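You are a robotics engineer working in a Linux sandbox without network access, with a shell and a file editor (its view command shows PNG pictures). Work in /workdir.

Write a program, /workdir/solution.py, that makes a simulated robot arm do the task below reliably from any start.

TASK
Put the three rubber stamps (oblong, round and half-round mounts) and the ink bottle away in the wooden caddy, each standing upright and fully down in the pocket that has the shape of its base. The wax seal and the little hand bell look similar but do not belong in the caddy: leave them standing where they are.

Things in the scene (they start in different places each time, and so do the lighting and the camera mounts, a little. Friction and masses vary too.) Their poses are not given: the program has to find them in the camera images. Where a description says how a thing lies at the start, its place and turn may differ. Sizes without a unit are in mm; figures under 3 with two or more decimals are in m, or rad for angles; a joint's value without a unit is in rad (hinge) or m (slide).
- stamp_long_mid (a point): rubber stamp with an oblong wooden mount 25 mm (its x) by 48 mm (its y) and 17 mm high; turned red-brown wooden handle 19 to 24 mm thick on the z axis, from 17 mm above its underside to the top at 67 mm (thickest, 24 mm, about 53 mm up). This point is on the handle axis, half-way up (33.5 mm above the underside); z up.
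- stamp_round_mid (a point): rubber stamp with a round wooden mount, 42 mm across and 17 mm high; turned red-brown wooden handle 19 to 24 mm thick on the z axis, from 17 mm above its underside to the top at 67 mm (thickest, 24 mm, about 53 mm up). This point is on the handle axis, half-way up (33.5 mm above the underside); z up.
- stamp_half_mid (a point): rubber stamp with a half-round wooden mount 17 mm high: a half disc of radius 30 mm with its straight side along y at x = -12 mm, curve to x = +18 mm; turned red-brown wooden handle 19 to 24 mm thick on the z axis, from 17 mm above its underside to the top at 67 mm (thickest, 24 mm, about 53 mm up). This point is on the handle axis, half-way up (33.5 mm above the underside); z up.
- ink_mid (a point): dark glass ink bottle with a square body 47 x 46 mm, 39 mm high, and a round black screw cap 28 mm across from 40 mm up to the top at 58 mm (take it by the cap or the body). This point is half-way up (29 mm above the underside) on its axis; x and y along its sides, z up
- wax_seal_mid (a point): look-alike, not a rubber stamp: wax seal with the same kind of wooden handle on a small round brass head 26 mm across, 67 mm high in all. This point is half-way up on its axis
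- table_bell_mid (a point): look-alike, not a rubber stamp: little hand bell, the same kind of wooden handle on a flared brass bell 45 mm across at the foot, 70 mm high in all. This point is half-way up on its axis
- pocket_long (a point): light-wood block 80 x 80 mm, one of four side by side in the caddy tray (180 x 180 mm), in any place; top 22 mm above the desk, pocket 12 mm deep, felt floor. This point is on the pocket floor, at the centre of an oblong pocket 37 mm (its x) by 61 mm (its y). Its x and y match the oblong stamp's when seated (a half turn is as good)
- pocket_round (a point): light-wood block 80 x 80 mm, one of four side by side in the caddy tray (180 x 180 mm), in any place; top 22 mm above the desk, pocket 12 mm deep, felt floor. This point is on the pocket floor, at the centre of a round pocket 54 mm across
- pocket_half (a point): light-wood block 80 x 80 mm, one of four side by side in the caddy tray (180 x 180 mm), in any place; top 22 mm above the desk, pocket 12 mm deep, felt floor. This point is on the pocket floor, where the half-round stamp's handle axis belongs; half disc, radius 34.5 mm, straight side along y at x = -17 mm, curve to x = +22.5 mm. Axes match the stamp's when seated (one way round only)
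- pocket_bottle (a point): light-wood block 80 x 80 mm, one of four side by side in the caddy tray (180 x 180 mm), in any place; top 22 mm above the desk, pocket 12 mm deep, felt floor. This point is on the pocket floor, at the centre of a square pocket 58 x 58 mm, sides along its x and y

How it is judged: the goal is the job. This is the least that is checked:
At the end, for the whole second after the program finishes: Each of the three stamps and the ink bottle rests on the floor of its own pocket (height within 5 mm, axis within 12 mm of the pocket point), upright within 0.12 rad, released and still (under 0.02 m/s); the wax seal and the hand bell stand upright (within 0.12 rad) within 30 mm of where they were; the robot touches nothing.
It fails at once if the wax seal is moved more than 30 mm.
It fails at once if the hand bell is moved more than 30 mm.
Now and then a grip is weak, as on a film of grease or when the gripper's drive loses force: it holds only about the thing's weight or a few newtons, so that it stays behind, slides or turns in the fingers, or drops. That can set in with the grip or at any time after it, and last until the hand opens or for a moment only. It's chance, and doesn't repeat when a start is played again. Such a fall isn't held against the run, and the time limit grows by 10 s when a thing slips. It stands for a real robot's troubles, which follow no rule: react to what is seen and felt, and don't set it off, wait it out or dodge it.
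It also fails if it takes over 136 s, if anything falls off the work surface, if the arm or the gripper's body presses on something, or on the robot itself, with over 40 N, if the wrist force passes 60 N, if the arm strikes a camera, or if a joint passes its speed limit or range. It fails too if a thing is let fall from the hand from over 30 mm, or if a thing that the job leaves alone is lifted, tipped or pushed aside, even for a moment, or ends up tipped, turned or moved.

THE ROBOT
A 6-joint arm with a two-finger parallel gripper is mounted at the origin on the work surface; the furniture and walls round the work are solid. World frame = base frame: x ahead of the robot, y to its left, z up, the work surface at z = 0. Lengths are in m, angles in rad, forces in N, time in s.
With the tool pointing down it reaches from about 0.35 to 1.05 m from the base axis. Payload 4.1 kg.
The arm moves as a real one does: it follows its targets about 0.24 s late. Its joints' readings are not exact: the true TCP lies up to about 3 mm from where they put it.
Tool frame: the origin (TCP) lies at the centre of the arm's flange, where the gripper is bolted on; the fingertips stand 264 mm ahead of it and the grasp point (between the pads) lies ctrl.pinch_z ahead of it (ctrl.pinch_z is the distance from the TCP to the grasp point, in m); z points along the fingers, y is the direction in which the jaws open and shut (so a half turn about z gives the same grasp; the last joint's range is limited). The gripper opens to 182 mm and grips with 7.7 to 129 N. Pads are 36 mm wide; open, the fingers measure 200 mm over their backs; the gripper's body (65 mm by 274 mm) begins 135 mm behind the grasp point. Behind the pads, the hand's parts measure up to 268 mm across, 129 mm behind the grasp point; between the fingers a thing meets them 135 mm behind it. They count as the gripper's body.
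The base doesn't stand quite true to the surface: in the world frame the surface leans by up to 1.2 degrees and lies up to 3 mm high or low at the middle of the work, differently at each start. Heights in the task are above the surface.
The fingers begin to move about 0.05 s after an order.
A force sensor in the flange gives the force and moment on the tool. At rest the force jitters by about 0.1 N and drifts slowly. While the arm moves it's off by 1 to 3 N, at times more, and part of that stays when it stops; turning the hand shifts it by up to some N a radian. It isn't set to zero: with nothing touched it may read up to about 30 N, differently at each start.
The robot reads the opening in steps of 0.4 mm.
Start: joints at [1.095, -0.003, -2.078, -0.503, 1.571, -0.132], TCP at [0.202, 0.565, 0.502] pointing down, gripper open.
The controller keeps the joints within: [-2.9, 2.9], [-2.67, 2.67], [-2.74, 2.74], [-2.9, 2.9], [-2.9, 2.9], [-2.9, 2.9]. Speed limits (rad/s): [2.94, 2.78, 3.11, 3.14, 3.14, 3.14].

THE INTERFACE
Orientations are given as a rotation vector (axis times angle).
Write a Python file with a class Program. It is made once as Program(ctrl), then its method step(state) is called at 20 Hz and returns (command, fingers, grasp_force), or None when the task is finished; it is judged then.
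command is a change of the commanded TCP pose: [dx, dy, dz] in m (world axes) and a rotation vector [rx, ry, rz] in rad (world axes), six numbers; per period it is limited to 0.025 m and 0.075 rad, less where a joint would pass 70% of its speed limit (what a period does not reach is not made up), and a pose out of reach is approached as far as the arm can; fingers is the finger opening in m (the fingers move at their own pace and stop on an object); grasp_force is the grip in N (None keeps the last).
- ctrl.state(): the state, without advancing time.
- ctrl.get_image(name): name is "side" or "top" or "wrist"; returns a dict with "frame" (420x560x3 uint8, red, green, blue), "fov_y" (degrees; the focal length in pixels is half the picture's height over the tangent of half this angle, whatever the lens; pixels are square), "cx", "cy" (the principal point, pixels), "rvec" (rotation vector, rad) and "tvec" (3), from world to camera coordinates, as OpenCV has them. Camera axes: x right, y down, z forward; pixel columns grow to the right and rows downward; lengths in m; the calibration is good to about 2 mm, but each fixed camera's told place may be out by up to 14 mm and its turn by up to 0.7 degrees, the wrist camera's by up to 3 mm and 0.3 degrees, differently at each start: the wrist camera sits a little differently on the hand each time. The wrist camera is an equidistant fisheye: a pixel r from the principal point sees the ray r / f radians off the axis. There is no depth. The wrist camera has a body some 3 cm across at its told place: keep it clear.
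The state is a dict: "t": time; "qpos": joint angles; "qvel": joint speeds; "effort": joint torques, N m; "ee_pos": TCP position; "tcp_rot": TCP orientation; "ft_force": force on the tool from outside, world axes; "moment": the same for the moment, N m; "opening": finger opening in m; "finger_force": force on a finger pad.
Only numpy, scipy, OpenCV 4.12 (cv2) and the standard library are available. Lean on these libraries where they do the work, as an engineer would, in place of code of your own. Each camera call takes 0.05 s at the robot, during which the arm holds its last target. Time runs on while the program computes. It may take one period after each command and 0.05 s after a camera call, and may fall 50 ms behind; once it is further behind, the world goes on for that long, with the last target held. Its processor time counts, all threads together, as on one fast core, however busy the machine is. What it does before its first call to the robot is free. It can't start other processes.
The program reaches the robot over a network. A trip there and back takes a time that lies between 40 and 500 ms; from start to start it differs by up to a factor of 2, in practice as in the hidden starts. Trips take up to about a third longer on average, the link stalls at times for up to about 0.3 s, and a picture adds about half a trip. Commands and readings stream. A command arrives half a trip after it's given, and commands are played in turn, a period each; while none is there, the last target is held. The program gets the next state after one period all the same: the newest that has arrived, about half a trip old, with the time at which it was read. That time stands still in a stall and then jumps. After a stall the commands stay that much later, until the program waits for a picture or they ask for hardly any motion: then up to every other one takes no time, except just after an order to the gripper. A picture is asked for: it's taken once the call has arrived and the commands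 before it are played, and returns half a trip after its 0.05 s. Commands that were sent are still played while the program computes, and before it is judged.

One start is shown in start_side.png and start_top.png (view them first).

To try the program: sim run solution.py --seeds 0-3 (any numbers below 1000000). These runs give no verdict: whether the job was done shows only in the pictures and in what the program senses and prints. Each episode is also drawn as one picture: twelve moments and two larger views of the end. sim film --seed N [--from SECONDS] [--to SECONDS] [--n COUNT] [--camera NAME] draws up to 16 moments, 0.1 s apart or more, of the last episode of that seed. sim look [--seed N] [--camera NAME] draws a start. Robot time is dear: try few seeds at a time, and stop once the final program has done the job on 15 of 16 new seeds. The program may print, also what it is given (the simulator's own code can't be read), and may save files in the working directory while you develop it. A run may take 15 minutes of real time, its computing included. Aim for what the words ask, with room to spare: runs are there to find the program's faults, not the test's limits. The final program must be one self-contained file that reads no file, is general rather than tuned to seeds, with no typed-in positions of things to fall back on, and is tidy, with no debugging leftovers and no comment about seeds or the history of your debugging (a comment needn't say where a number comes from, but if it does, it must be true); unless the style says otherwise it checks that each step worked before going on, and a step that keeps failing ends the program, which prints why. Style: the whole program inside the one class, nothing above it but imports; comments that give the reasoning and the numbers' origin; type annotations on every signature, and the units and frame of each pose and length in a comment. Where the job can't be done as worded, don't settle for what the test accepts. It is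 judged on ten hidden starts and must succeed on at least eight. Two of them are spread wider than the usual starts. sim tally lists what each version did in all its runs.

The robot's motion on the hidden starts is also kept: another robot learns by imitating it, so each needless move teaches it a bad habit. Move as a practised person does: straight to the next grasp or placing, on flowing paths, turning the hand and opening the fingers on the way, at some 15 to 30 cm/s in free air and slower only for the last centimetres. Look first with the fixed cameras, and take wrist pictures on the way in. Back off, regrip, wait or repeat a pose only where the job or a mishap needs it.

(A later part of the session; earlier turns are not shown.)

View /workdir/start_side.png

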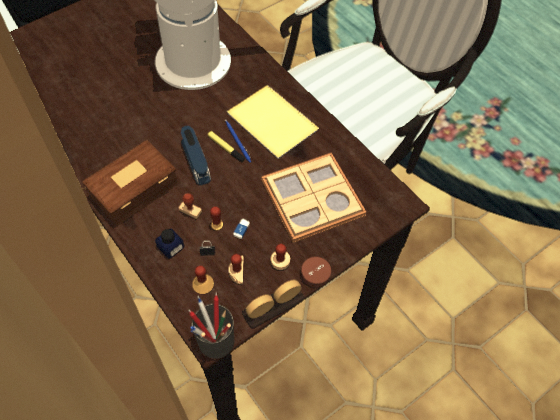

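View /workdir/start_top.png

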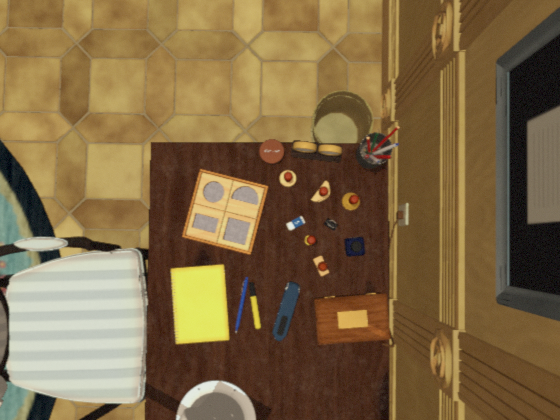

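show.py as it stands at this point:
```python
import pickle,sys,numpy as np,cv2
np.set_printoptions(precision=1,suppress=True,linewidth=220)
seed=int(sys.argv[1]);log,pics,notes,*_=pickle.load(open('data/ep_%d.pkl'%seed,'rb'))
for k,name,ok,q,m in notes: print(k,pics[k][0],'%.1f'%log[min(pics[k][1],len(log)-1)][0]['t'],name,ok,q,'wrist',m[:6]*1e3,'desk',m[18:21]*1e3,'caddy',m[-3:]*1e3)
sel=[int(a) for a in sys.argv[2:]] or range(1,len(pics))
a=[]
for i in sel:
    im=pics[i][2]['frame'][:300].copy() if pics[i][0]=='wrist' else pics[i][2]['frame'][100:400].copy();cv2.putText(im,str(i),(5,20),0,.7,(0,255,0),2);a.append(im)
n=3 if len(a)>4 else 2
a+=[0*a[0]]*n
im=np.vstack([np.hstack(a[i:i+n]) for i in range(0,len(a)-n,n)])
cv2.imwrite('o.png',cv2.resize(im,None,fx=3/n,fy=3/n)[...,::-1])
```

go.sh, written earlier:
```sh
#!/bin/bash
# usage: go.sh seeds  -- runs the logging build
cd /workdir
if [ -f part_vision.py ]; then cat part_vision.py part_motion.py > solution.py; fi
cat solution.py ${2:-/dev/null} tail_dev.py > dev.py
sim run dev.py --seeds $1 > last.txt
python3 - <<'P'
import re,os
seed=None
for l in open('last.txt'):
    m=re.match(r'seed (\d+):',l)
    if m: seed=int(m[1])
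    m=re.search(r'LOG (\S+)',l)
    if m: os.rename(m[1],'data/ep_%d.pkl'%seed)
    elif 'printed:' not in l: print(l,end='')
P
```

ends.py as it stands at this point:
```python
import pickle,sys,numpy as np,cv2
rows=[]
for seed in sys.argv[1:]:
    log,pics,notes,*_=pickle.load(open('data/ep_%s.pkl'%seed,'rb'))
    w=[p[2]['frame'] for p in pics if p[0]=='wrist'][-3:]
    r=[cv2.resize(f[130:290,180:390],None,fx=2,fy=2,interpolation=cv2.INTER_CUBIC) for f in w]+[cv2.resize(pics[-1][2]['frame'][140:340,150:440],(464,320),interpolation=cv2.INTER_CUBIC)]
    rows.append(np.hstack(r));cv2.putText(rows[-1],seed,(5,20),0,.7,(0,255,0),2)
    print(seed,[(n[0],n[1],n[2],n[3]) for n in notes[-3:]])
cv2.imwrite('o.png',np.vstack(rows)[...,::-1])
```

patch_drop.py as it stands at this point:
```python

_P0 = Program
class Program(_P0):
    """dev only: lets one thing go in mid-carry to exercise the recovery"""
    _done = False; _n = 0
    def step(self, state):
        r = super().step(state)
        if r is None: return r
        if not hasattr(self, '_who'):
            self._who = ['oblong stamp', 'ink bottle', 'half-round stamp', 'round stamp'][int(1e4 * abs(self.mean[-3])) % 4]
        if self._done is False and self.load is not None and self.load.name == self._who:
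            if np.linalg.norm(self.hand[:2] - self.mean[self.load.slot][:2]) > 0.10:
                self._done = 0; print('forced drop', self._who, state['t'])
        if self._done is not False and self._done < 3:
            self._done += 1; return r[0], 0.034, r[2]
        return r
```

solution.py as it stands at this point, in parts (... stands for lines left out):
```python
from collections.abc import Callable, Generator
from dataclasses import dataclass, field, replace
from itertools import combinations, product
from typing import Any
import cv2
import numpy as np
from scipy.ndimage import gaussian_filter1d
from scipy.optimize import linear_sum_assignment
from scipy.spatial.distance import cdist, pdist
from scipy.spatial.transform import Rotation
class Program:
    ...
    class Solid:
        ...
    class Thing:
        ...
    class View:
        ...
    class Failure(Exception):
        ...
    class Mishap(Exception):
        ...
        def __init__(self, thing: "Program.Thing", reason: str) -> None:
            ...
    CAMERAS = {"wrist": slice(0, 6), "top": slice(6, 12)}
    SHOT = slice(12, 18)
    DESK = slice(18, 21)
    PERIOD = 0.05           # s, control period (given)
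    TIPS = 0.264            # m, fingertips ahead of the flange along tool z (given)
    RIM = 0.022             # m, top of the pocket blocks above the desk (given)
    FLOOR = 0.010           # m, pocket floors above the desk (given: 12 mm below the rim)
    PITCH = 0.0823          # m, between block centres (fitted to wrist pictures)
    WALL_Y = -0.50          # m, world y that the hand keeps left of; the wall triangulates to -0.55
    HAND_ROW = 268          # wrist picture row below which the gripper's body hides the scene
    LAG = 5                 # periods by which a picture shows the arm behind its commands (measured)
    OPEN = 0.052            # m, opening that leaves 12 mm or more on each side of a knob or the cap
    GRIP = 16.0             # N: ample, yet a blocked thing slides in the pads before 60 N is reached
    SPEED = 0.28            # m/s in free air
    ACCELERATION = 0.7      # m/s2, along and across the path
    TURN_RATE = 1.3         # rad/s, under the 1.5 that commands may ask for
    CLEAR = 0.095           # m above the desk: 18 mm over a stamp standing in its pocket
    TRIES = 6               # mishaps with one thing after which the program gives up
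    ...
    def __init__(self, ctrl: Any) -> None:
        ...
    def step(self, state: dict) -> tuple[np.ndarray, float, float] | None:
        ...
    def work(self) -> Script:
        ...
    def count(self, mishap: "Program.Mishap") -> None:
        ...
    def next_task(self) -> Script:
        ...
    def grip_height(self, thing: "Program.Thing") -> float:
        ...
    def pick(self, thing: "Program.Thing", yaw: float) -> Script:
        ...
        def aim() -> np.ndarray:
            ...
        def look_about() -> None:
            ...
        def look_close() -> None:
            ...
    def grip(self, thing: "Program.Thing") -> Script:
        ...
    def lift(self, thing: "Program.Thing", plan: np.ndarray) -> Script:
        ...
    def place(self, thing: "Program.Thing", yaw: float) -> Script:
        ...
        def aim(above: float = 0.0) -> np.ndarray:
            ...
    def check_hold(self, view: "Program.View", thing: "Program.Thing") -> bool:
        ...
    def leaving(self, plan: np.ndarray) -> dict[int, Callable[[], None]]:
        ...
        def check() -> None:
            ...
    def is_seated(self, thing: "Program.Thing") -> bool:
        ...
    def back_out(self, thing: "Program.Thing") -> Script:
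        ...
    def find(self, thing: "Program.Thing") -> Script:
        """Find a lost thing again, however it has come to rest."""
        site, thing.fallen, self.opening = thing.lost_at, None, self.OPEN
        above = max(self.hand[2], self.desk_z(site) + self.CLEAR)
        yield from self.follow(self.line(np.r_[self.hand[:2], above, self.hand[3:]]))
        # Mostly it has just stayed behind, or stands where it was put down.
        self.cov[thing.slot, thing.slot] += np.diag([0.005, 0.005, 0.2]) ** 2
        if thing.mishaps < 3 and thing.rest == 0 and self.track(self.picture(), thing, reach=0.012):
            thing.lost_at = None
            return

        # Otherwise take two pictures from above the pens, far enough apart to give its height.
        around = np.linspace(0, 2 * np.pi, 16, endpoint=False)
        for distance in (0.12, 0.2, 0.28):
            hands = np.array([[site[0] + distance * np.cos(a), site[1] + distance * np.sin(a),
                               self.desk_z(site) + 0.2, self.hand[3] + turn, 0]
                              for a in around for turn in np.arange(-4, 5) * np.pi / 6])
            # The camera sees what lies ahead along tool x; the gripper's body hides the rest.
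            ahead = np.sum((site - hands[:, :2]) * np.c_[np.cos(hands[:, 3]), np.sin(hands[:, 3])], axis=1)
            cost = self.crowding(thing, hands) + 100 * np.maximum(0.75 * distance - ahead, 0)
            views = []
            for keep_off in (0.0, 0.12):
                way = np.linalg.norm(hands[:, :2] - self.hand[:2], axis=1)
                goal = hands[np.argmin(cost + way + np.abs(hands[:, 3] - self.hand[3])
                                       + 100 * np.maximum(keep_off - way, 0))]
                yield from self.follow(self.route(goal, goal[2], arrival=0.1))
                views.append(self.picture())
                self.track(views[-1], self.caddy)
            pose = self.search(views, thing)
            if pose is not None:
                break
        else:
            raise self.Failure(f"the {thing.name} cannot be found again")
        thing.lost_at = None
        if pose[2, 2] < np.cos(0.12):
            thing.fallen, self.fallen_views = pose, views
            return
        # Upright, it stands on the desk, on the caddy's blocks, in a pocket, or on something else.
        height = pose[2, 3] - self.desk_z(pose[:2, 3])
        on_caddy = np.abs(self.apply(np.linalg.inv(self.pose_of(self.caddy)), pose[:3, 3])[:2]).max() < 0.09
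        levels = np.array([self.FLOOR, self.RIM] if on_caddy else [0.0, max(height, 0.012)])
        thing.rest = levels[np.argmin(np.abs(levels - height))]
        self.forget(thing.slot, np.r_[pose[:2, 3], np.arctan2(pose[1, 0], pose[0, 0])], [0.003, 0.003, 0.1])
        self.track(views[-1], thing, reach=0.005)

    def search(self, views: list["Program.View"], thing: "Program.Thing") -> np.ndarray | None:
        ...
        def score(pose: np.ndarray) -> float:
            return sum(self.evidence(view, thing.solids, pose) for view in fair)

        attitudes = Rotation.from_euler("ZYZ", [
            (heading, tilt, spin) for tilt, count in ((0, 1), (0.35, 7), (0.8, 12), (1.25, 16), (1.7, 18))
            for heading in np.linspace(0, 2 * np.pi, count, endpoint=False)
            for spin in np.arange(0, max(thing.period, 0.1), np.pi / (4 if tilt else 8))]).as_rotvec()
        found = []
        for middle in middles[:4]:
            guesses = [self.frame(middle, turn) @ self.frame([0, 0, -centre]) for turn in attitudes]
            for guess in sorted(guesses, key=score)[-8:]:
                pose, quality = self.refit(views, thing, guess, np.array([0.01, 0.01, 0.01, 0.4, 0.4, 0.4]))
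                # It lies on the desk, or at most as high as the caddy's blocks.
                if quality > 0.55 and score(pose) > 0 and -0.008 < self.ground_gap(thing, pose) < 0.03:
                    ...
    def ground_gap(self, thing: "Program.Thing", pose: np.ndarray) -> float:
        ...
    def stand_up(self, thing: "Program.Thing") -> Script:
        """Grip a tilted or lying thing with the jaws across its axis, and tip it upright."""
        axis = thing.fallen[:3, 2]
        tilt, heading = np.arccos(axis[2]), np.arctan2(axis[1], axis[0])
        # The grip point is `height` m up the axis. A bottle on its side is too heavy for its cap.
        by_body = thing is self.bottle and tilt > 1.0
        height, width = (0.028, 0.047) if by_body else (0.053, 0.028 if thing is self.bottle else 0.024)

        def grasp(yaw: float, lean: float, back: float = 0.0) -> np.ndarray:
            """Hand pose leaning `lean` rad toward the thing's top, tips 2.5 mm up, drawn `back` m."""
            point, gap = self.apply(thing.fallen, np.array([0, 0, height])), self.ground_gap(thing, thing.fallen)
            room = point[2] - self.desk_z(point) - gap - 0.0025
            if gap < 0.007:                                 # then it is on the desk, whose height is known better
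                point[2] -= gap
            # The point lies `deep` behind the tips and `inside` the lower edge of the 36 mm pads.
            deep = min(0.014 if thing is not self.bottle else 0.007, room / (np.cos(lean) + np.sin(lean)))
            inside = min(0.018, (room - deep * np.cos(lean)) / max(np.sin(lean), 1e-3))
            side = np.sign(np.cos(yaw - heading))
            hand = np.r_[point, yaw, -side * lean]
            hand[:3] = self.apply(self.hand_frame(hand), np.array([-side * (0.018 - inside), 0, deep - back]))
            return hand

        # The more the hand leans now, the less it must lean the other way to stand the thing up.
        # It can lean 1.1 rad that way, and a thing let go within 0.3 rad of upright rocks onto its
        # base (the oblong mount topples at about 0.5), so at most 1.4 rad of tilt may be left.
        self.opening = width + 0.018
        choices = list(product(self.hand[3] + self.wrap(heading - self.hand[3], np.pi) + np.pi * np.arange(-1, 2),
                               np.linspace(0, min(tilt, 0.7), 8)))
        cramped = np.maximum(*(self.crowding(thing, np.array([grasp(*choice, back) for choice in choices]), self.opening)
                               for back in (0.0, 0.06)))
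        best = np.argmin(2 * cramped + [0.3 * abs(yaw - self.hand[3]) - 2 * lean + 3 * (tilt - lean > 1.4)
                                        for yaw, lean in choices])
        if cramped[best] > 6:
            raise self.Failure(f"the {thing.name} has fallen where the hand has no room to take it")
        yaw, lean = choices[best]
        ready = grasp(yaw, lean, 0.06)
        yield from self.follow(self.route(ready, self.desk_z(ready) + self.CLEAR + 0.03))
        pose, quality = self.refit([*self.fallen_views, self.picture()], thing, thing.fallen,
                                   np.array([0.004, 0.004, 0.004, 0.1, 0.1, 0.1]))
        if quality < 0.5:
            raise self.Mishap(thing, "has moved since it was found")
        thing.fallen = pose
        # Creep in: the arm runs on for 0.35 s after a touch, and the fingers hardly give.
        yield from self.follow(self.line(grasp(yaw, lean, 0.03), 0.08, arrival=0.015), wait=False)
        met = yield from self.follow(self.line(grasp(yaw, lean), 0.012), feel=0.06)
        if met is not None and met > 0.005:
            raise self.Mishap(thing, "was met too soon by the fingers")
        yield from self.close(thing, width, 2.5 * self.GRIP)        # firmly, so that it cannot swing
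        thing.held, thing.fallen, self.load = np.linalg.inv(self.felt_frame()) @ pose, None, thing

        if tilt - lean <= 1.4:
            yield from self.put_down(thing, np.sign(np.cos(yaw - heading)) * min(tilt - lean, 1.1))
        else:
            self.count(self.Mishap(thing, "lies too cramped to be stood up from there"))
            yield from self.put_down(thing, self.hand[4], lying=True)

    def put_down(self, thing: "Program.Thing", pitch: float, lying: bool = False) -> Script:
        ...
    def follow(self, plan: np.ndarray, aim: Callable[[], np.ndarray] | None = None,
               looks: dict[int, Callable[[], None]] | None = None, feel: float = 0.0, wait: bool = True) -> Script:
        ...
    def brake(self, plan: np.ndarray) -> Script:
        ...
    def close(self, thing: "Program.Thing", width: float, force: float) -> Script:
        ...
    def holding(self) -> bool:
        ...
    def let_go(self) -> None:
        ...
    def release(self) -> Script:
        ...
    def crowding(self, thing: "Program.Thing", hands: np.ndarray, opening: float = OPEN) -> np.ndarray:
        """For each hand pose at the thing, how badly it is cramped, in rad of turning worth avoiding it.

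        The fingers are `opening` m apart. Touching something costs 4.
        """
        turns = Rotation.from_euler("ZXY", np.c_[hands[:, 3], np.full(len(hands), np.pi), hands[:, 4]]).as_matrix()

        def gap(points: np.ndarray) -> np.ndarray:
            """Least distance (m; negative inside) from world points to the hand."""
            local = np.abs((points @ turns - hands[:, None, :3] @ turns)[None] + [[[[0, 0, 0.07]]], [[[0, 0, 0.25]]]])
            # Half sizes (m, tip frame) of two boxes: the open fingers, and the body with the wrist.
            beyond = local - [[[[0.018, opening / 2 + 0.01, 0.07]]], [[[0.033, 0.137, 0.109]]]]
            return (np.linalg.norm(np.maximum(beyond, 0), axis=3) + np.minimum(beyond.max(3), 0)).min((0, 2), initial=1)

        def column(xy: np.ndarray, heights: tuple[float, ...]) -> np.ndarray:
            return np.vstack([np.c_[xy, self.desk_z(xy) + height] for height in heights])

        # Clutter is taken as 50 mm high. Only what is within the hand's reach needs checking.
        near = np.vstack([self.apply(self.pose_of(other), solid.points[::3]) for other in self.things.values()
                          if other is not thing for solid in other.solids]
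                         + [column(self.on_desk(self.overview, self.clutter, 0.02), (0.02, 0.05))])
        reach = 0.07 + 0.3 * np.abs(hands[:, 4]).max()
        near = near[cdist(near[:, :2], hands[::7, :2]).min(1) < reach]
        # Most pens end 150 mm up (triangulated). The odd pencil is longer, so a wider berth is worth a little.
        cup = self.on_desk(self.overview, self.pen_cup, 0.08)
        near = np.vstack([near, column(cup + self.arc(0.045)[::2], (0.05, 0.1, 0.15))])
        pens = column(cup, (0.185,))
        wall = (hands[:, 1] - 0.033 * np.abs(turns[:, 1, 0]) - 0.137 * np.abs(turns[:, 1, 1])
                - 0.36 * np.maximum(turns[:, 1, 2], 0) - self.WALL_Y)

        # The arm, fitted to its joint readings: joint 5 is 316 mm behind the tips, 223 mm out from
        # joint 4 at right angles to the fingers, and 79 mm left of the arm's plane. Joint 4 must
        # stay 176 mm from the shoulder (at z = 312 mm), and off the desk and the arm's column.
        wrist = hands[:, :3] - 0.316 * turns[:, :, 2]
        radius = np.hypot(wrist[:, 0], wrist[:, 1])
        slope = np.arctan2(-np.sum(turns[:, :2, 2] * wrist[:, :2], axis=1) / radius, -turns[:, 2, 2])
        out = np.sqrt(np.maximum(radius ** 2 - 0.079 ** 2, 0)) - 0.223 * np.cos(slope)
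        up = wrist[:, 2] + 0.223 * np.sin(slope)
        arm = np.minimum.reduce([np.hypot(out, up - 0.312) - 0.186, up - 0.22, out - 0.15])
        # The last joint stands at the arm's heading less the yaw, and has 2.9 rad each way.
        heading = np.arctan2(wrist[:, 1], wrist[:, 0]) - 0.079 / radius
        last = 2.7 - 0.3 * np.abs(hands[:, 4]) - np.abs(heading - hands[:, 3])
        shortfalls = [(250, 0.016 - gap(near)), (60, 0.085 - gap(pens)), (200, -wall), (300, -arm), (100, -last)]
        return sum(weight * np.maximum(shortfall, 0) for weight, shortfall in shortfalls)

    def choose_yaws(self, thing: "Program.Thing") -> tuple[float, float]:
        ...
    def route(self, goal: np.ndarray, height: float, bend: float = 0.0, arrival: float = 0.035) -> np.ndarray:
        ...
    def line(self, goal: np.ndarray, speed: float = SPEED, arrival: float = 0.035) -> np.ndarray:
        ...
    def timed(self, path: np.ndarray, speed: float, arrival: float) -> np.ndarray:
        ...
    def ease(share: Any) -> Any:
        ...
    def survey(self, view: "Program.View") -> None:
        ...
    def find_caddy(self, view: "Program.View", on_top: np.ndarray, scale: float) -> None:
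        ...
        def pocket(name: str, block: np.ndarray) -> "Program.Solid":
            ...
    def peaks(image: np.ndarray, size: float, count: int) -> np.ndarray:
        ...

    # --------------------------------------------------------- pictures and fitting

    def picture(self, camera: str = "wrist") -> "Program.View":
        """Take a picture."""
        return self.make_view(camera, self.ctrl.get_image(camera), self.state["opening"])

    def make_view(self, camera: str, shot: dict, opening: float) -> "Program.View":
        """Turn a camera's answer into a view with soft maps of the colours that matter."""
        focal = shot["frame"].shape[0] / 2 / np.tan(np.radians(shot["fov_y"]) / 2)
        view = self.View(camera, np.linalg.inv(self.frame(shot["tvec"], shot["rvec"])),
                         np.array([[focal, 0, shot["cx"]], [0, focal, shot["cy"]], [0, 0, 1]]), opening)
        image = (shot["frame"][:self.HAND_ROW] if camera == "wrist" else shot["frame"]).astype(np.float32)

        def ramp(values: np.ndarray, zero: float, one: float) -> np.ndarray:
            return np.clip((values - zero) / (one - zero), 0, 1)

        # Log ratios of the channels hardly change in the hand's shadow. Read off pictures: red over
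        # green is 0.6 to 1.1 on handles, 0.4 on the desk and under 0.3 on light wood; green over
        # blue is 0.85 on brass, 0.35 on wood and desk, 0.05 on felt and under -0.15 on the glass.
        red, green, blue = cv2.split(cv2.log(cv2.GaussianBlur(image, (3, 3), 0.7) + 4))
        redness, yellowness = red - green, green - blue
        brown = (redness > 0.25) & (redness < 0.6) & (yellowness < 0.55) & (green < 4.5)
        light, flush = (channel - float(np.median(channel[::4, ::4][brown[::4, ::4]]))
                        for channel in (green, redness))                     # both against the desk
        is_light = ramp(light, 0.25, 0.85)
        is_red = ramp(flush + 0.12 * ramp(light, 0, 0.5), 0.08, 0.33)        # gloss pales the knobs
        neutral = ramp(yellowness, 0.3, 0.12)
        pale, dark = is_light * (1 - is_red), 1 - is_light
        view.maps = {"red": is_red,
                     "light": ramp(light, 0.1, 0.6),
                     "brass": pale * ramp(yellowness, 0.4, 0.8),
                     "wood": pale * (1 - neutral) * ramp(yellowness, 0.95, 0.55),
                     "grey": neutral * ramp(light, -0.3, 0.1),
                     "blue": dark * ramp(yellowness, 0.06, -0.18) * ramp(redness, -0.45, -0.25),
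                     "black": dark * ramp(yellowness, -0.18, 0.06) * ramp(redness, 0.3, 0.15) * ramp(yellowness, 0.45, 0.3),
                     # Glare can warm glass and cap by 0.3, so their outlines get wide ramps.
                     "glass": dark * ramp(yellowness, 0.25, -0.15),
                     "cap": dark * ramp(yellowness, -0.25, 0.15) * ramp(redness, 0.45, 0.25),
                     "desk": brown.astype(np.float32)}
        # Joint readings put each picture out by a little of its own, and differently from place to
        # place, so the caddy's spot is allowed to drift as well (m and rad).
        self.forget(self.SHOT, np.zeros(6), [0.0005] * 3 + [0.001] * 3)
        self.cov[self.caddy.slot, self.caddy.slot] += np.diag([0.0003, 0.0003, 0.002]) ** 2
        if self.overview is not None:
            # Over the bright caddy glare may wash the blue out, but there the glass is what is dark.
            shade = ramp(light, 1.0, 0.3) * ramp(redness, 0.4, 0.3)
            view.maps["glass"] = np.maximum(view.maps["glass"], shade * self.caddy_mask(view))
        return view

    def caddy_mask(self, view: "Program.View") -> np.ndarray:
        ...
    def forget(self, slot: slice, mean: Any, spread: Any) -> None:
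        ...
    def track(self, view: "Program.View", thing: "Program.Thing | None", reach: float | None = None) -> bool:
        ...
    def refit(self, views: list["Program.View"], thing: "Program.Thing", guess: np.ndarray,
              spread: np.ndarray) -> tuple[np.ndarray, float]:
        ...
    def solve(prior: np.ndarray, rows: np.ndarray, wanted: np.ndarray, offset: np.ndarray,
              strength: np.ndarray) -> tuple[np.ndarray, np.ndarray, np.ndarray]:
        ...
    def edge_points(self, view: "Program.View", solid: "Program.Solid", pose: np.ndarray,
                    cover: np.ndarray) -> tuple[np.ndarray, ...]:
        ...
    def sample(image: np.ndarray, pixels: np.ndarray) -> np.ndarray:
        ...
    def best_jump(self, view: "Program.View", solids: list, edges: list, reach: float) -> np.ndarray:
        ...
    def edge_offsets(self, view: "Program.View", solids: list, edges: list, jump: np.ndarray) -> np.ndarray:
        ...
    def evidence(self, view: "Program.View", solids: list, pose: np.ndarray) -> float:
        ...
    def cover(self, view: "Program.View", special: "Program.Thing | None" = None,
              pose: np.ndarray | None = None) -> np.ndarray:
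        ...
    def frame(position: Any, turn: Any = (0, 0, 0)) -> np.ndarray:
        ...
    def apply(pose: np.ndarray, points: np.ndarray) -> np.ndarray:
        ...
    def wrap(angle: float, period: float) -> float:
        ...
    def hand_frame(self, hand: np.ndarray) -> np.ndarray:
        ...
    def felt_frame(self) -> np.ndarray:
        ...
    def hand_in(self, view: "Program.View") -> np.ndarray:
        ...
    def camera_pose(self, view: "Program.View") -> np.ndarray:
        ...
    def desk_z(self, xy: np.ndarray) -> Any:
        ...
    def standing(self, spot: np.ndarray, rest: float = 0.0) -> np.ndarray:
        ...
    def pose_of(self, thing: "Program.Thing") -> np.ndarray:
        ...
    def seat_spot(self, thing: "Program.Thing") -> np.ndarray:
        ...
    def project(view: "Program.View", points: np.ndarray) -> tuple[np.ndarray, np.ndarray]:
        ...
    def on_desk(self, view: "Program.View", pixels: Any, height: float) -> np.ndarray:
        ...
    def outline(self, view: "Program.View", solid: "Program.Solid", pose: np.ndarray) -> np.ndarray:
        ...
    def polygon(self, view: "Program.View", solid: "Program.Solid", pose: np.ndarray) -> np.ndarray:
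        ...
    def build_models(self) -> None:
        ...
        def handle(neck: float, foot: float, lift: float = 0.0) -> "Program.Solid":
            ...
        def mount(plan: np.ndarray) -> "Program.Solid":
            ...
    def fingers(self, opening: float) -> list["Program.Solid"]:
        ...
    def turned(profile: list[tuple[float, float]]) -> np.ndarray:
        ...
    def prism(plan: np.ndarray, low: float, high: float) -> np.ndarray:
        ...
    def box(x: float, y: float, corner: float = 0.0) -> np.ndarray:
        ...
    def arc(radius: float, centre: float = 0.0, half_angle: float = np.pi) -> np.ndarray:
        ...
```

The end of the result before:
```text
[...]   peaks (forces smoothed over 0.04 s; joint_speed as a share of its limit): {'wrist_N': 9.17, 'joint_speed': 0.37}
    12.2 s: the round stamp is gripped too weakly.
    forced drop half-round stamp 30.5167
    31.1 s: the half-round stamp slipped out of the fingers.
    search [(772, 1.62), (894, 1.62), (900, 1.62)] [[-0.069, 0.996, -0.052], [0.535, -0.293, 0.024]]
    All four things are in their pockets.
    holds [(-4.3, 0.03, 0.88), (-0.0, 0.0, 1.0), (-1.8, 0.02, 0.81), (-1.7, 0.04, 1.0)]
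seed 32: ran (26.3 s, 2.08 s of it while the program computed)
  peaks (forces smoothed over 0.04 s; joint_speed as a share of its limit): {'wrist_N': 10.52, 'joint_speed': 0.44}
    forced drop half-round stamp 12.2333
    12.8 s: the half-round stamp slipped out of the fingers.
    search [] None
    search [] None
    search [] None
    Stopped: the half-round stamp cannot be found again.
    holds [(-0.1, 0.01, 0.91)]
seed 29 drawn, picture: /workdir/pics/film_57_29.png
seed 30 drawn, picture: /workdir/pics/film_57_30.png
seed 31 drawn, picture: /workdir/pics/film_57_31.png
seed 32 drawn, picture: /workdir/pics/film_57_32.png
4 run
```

```bash
cd /workdir && export OMP_NUM_THREADS=1 OPENBLAS_NUM_THREADS=1; sed -i 's/self.arc(0.045)\[::2\]/self.arc(0.035)[::2]/' solution.py; python3 show.py 32 9 10 11 12 13 14 | tail -8 | cut -c1-100
```

View /workdir/o.png

View /workdir/pics/film_57_30.png

```text
8 wrist 10.9 half-round stamp True [1.0, 1.0] wrist [0.4 0.5 0.9 4.1 2.6 0.2] desk [ 3.  12.   4.7] 
9 wrist 13.4 half-round stamp False None wrist [0.4 0.5 0.9 4.1 2.6 0.2] desk [ 3.  12.   4.7] caddy
10 wrist 15.4 caddy True [0.96, 0.68, 1.0, 0.91, 0.92] wrist [ 0.4  0.3  1.   3.   2.5 -0.1] desk [ 
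11 wrist 17.0 caddy True [1.0, 0.88, 1.0, 0.92, 0.95] wrist [ 0.4  0.3  1.   2.7  2.5 -0.5] desk [ 2
12 wrist 18.5 caddy True [0.9, 0.65, 0.88] wrist [ 0.4  0.2  1.1  2.5  2.6 -0.7] desk [ 2.9 11.7  4.
13 wrist 20.1 caddy True [0.78, 0.62, 0.95] wrist [ 0.4  0.2  1.1  2.3  2.5 -0.7] desk [ 2.9 12.   3
14 wrist 21.9 caddy True [0.96] wrist [ 0.6 -0.1  1.2  1.1  1.6 -0.4] desk [ 2.9 11.3  2.3] caddy [5
15 wrist 23.7 caddy True [0.86] wrist [ 0.6 -0.1  1.2  1.   1.7 -0.5] desk [ 2.9 11.2  2.1] caddy [5
```

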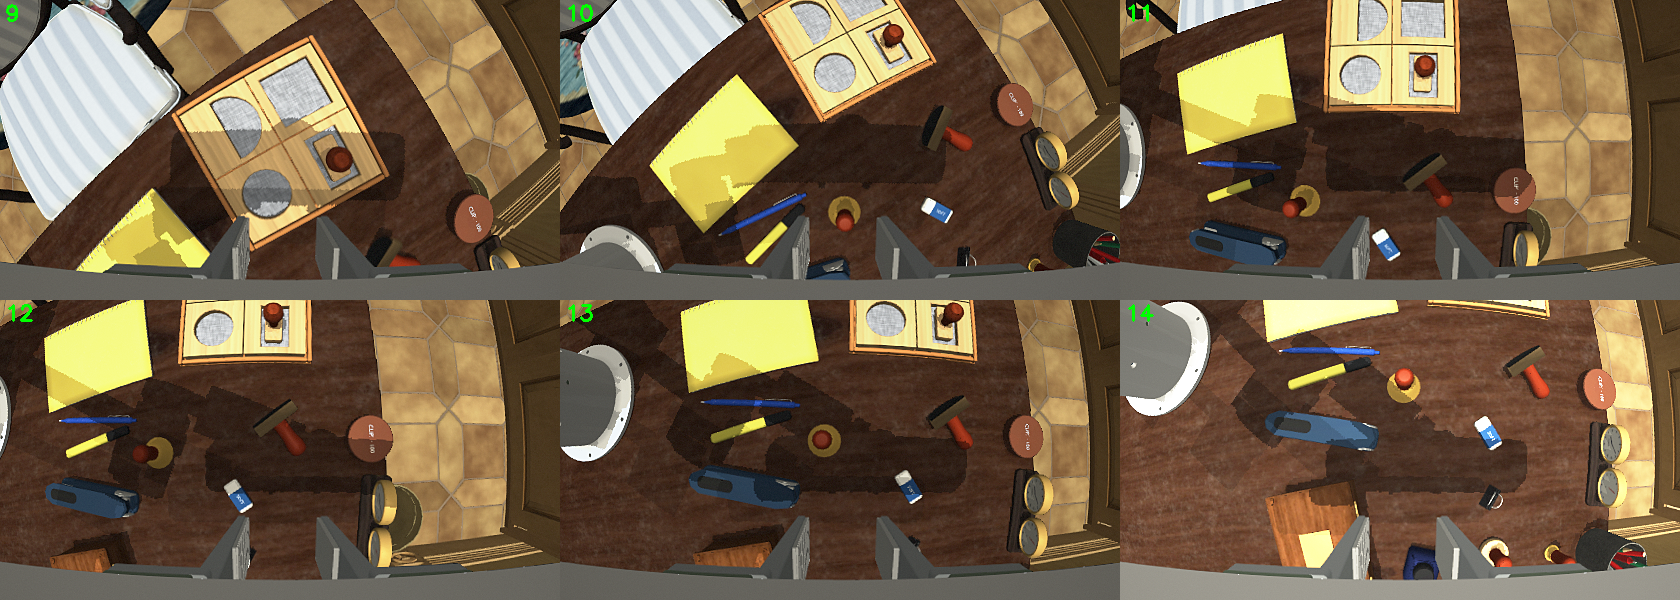

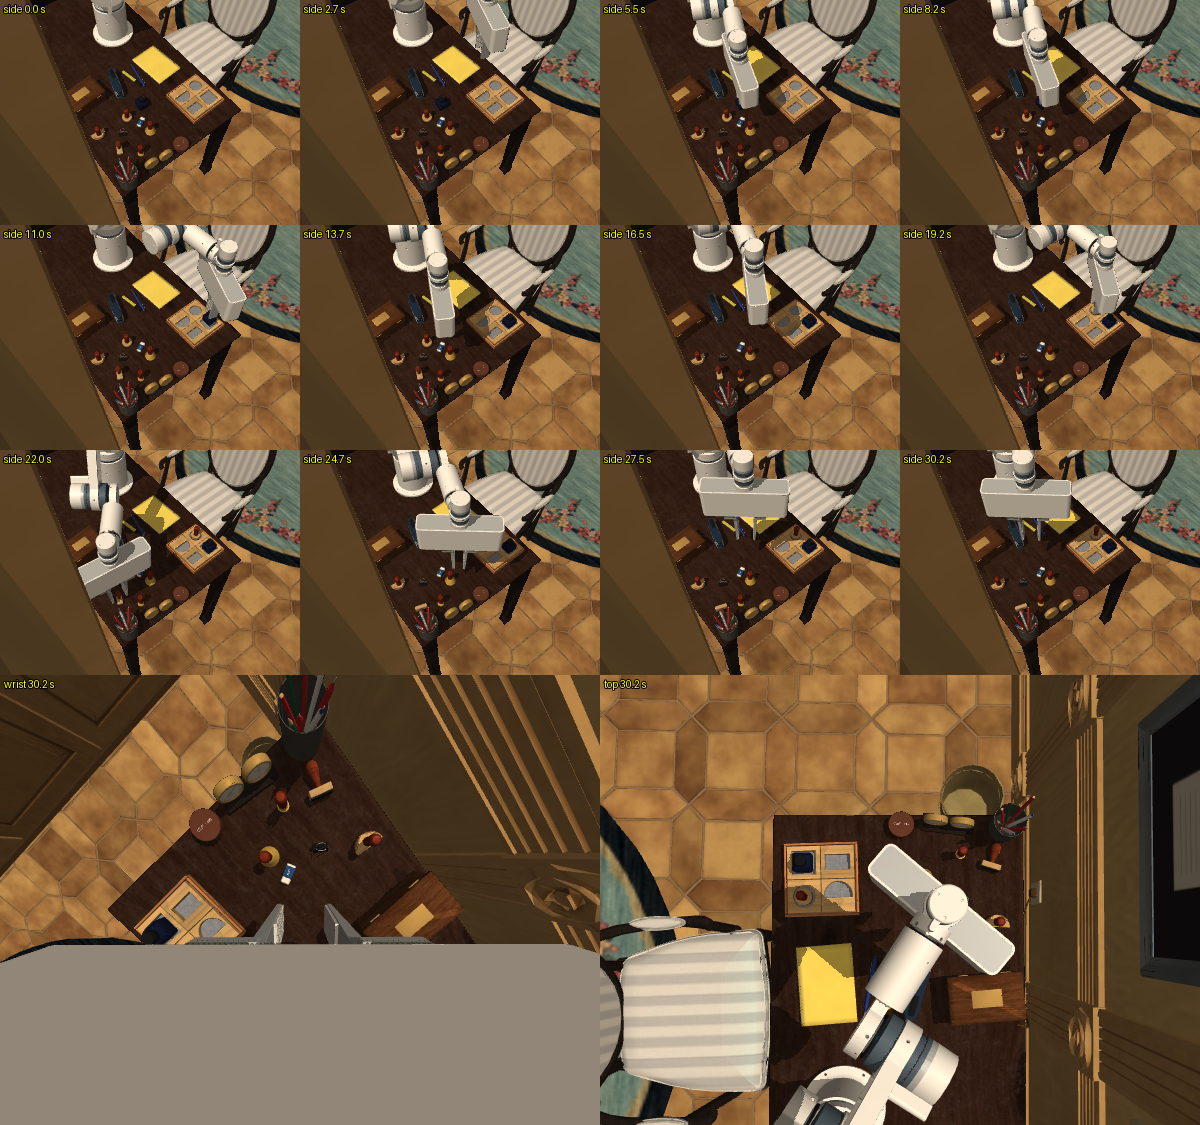

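```bash
cd /workdir && export OMP_NUM_THREADS=1 OPENBLAS_NUM_THREADS=1; python3 - <<'E'
s=open('solution.py').read()
def rep(a,b):
    global s
    assert s.count(a)==1,(s.count(a),a)
    s=s.replace(a,b)
rep('''                     "grey": neutral''','''                     "shaded wood": ramp(flush, -0.05, -0.15) * (1 - neutral) * ramp(yellowness, 0.95, 0.55),
                     "grey": neutral''')
rep("                views.append(self.picture())\n","                views.append(self.picture_of_fallen())\n")
rep("[*self.fallen_views, self.picture()]","[*self.fallen_views, self.picture_of_fallen()]")
rep('''    def make_view(self''','''    def picture_of_fallen(self) -> "Program.View":
        """A wrist picture in which wood counts even when unlit, as the sides of a fallen mount are."""
        view = self.picture()
        view.maps["wood"] = np.maximum(view.maps["wood"], view.maps["shaded wood"])
        return view

    def make_view(self''')
rep("if quality > 0.55 and score","if quality > 0.45 and score")
rep("        if quality < 0.5:\n","        if quality < 0.4:\n")
open('solution.py','w').write(s)
E
cat > t_search.py <<'E'
import pickle,numpy as np,cv2,time,sys
from solution import Program
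T=[]
for seed,name,pairs in((32,'half-round stamp',[(10,11),(12,13)]),(29,'oblong stamp',None),(30,'oblong stamp',None),(31,'half-round stamp',None),(25,'half-round stamp',None),(26,'round stamp',None),(27,'round stamp',None),(24,'ink bottle',None),(28,'ink bottle',None)):
    log,pics,notes,snap=pickle.load(open('data/ep_%s.pkl'%seed,'rb'))
    class C:
        def state(s): return log[0][0]
    p=Program(C());p.tips_in_camera=np.linalg.inv(p.make_view('wrist',pics[0][2],.18).pose)@p.felt_frame();p.survey(p.make_view('top',pics[1][2],.18))
    if pairs is None:
        hi=[k for k,(n,i,d) in enumerate(pics) if k>3 and log[i][1][2]>.18];pairs=[tuple(hi[:2])]
    for a,b in pairs:
        j=[n[0] for n in notes].index(b);p.mean=notes[j][4].copy()
        for n,t in p.things.items(): t.rest=snap[j][n][0]
        views=[]
        for k in(a,b):
            v=p.make_view('wrist',pics[k][2],.052);v.maps['wood']=np.maximum(v.maps['wood'],v.maps['shaded wood']);views.append(v)
        t=p.things[name];t.lost_at=log[pics[a-1][1]][1][:2];t0=time.time();r=p.search(views,t);print(seed,a,b,p.last_found[-4:],None if r is None else (np.round(r[:3,2:].T,3).tolist(),round(p.ground_gap(t,r),4)),'%.1f'%(time.time()-t0))
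        if r is not None:
          for v,k in zip(views,(a,b)):
            im=pics[k][2]['frame'].copy();q=np.linalg.inv(p.camera_pose(v))@r;c=p.project(v,p.apply(q,np.array([[0,0,.03]])))[0][0]
            im=cv2.resize(cv2.getRectSubPix(im,(101,101),tuple(map(float,c))),None,fx=3,fy=3)
            for s in t.solids: cv2.polylines(im,[np.int32((p.project(v,p.outline(v,s,q))[0]-c)*3+151)],True,(0,255,0))
            T.append(im)
while len(T)%6: T.append(0*T[0])
cv2.imwrite('o.png',np.vstack([np.hstack(T[i:i+6]) for i in range(0,len(T),6)])[...,::-1])
E
python3 t_search.py
```

View /workdir/o.png

```text
32 10 11 [(1591, 1.41), (1715, 1.41), (1994, 1.51), (2011, 1.51)] ([[0.537, -0.842, 0.062], [0.556, -0.085, 0.017]], np.float64(-0.0029)) 0.3
32 12 13 [(2301, 1.58), (2385, 1.59), (2498, 1.59), (2522, 1.59)] ([[0.536, -0.844, -0.019], [0.555, -0.084, 0.02]], np.float64(-0.0004)) 0.5
29 6 7 [(1579, 1.87), (1730, 1.85), (1739, 1.85), (1740, 1.85)] ([[-0.1, 0.955, -0.279], [0.585, -0.118, 0.028]], np.float64(-0.0019)) 0.6
30 17 18 [(2157, 1.5), (2281, 1.39)] ([[0.953, -0.241, 0.184], [0.582, -0.347, 0.009]], np.float64(-0.0053)) 0.8
31 19 20 [(2776, 1.63), (2852, 1.63), (2868, 1.63), (2910, 1.63)] ([[-0.058, 0.997, -0.055], [0.535, -0.293, 0.026]], np.float64(0.0057)) 0.6
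25 21 22 [(2907, 1.71), (3037, 1.68), (3043, 1.68), (3050, 1.68)] ([[0.594, 0.797, -0.11], [0.45, -0.302, 0.026]], np.float64(0.0039)) 1.1
26 18 19 [(1703, 1.35), (1711, 1.36), (1712, 1.36), (1738, 1.37)] ([[0.883, -0.425, 0.201], [0.475, -0.254, 0.022]], np.float64(0.0019)) 0.3
27 17 18 [] None 0.6
24 6 7 [(737, 0.15), (941, 1.44), (984, 1.44), (1095, 1.67)] ([[-0.871, -0.481, -0.1], [0.552, -0.077, 0.027]], np.float64(-0.0034)) 0.2
28 10 11 [(2038, 1.43), (2213, 1.65), (2368, 1.61), (2514, 1.69)] ([[-0.292, 0.949, -0.119], [0.569, -0.237, 0.026]], np.float64(-0.0039)) 0.5
```

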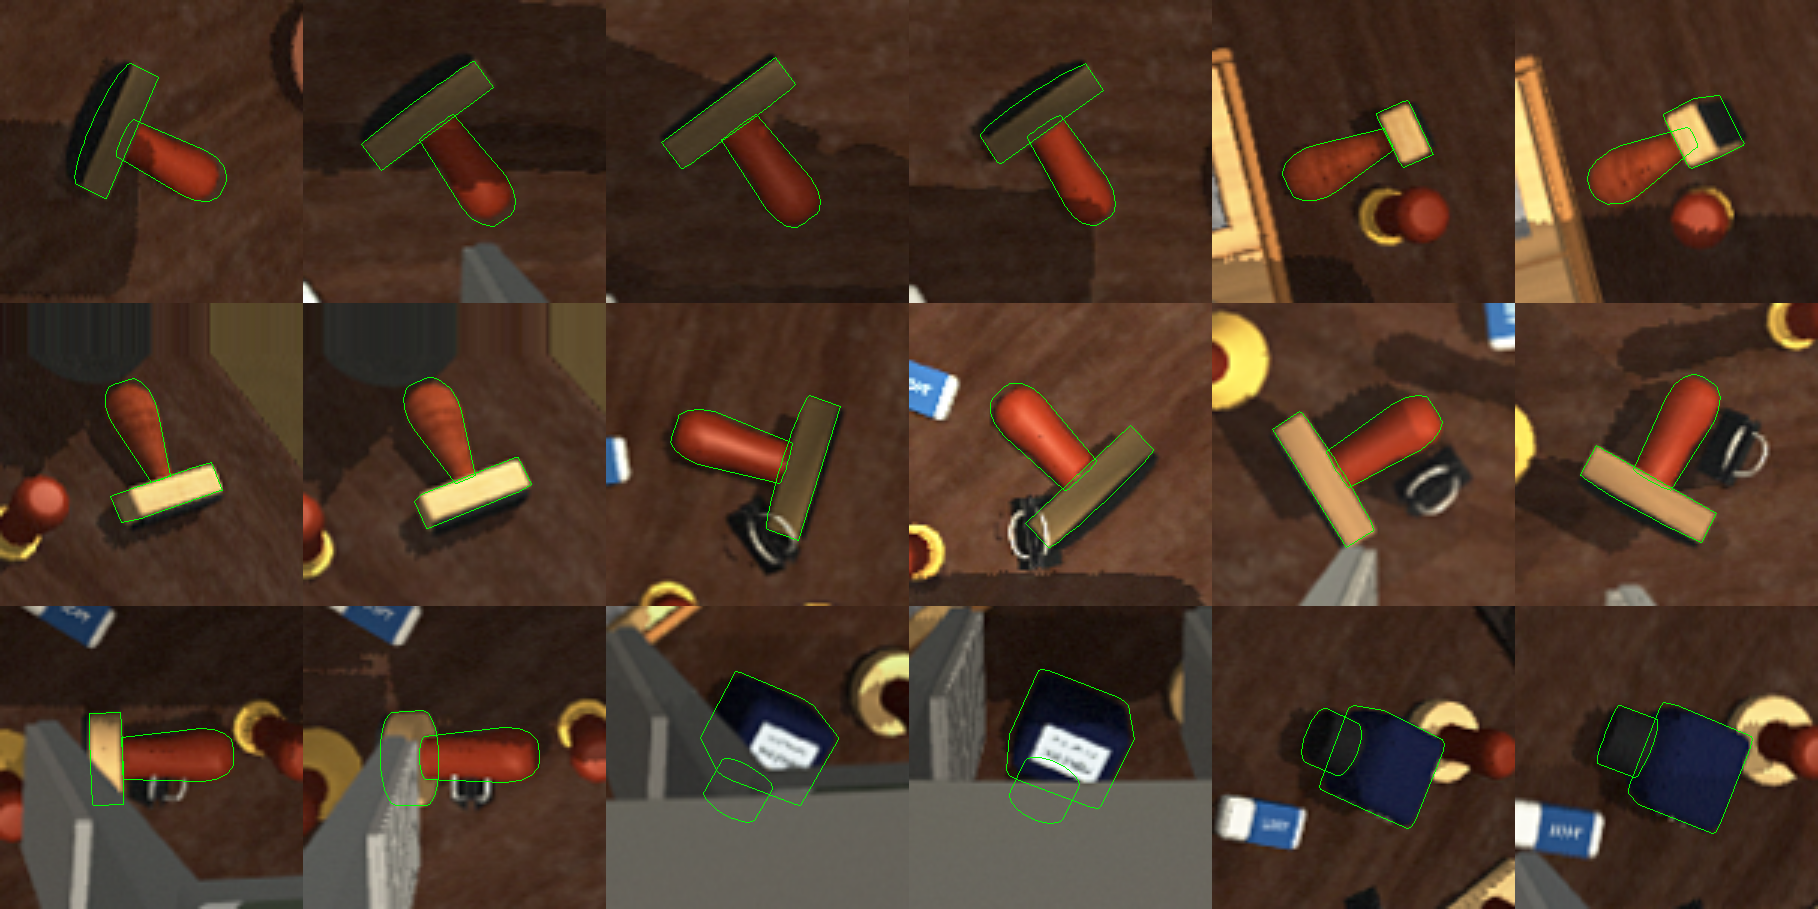

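```bash
cd /workdir && export OMP_NUM_THREADS=1 OPENBLAS_NUM_THREADS=1; sed -i 's/-0.008 < self.ground_gap/-0.012 < self.ground_gap/' solution.py; python3 t_search.py | grep '^27'; python3 show.py 27 17 18 >/dev/null
sed 's/if np.linalg.norm(self.hand\[:2\] - self.mean\[self.load.slot\]\[:2\]) > 0.10:/if np.linalg.norm(self.felt_frame()[:2, 3] - self.seat_spot(self.load)[:2]) < 0.05:/' patch_drop.py > patch_drop2.py
cat > patch_block.py <<'E'

_P0 = Program
class Program(_P0):
    """dev only: the first placing is aimed 11 mm wrong"""
    _spoilt = 0
    def check_hold(self, view, thing):
        r = super().check_hold(view, thing); self._spoilt += 1
        if self._spoilt == 1:
            thing.held = self.frame([0.008, 0.008, 0]) @ thing.held; print('spoilt', thing.name); return True
        return r
E
./go.sh 33-35 patch_drop2.py; ./go.sh 36-37 patch_block.py
```

View /workdir/o.png

```text
27 17 18 [] None 0.6
seed 33: ran (13.65 s, 0.17 s of it while the program computed)
  peaks (forces smoothed over 0.04 s; joint_speed as a share of its limit): {'wrist_N': 60.14, 'joint_speed': 0.43}
    forced drop half-round stamp 13.1833
    HARD CONTACT
    holds [(-1.3, 0.0, 1.0), (-28.5, 0.1, 0.66)]
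seed 34: ran (1.58 s)
  peaks (forces smoothed over 0.04 s; joint_speed as a share of its limit): {'wrist_N': 0.04, 'joint_speed': 0.0}
    Stopped: the caddy's four pockets are not in the top picture.
    holds []
seed 35: ran (35.26 s, 0.95 s of it while the program computed)
  peaks (forces smoothed over 0.04 s; joint_speed as a share of its limit): {'wrist_N': 45.08, 'joint_speed': 0.42}
    forced drop oblong stamp 24.05
    24.8 s: the oblong stamp slipped out of the fingers.
    search [(1511, 1.53), (1579, 1.27), (1627, 1.53), (1721, 1.49), (1894, 1.74), (1963, 1.75), (2019, 1.75)] [[-0.962, -0.208, -0.177], [0.597, 0.177, 0.03]]
    33.8 s: the oblong stamp was met too soon by the fingers.
    HARD CONTACT
    holds [(-3.3, 0.01, 0.69), (1.4, 0.09, 0.67), (-27.7, 0.02, 0.61)]
seed 33 drawn, picture: /workdir/pics/film_60_33.png
seed 35 drawn, picture: /workdir/pics/film_60_35.png
3 run
seed 36: ran (14.05 s, 0.35 s of it while the program computed)
  peaks (forces smoothed over 0.04 s; joint_speed as a share of its limit): {'wrist_N': 41.27, 'joint_speed': 0.23}
    spoilt round stamp
    8.0 s: the round stamp does not go down into its pocket.
    HARD CONTACT
    holds [(-1.1, 0.0, 1.0), (19.4, 0.0, 0.1)]
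seed 37: ran (43.76 s, 0.24 s of it while the program computed)
  peaks (forces smoothed over 0.04 s; joint_speed as a share of its limit): {'wrist_N': 15.52, 'joint_speed': 0.31}
    spoilt ink bottle
    8.2 s: the ink bottle does not go down into its pocket.
    All four things are in their pockets.
    holds [(-1.3, 0.0, 0.74), (14.9, 0.13, 0.2), (-2.7, 0.01, 0.72), (0.5, 0.0, 1.0), (-1.1, 0.0, 0.96), (-1.5, 0.0, 1.0)]
seed 36 drawn, picture: /workdir/pics/film_62_36.png
seed 37 drawn, picture: /workdir/pics/film_62_37.png
2 run
```

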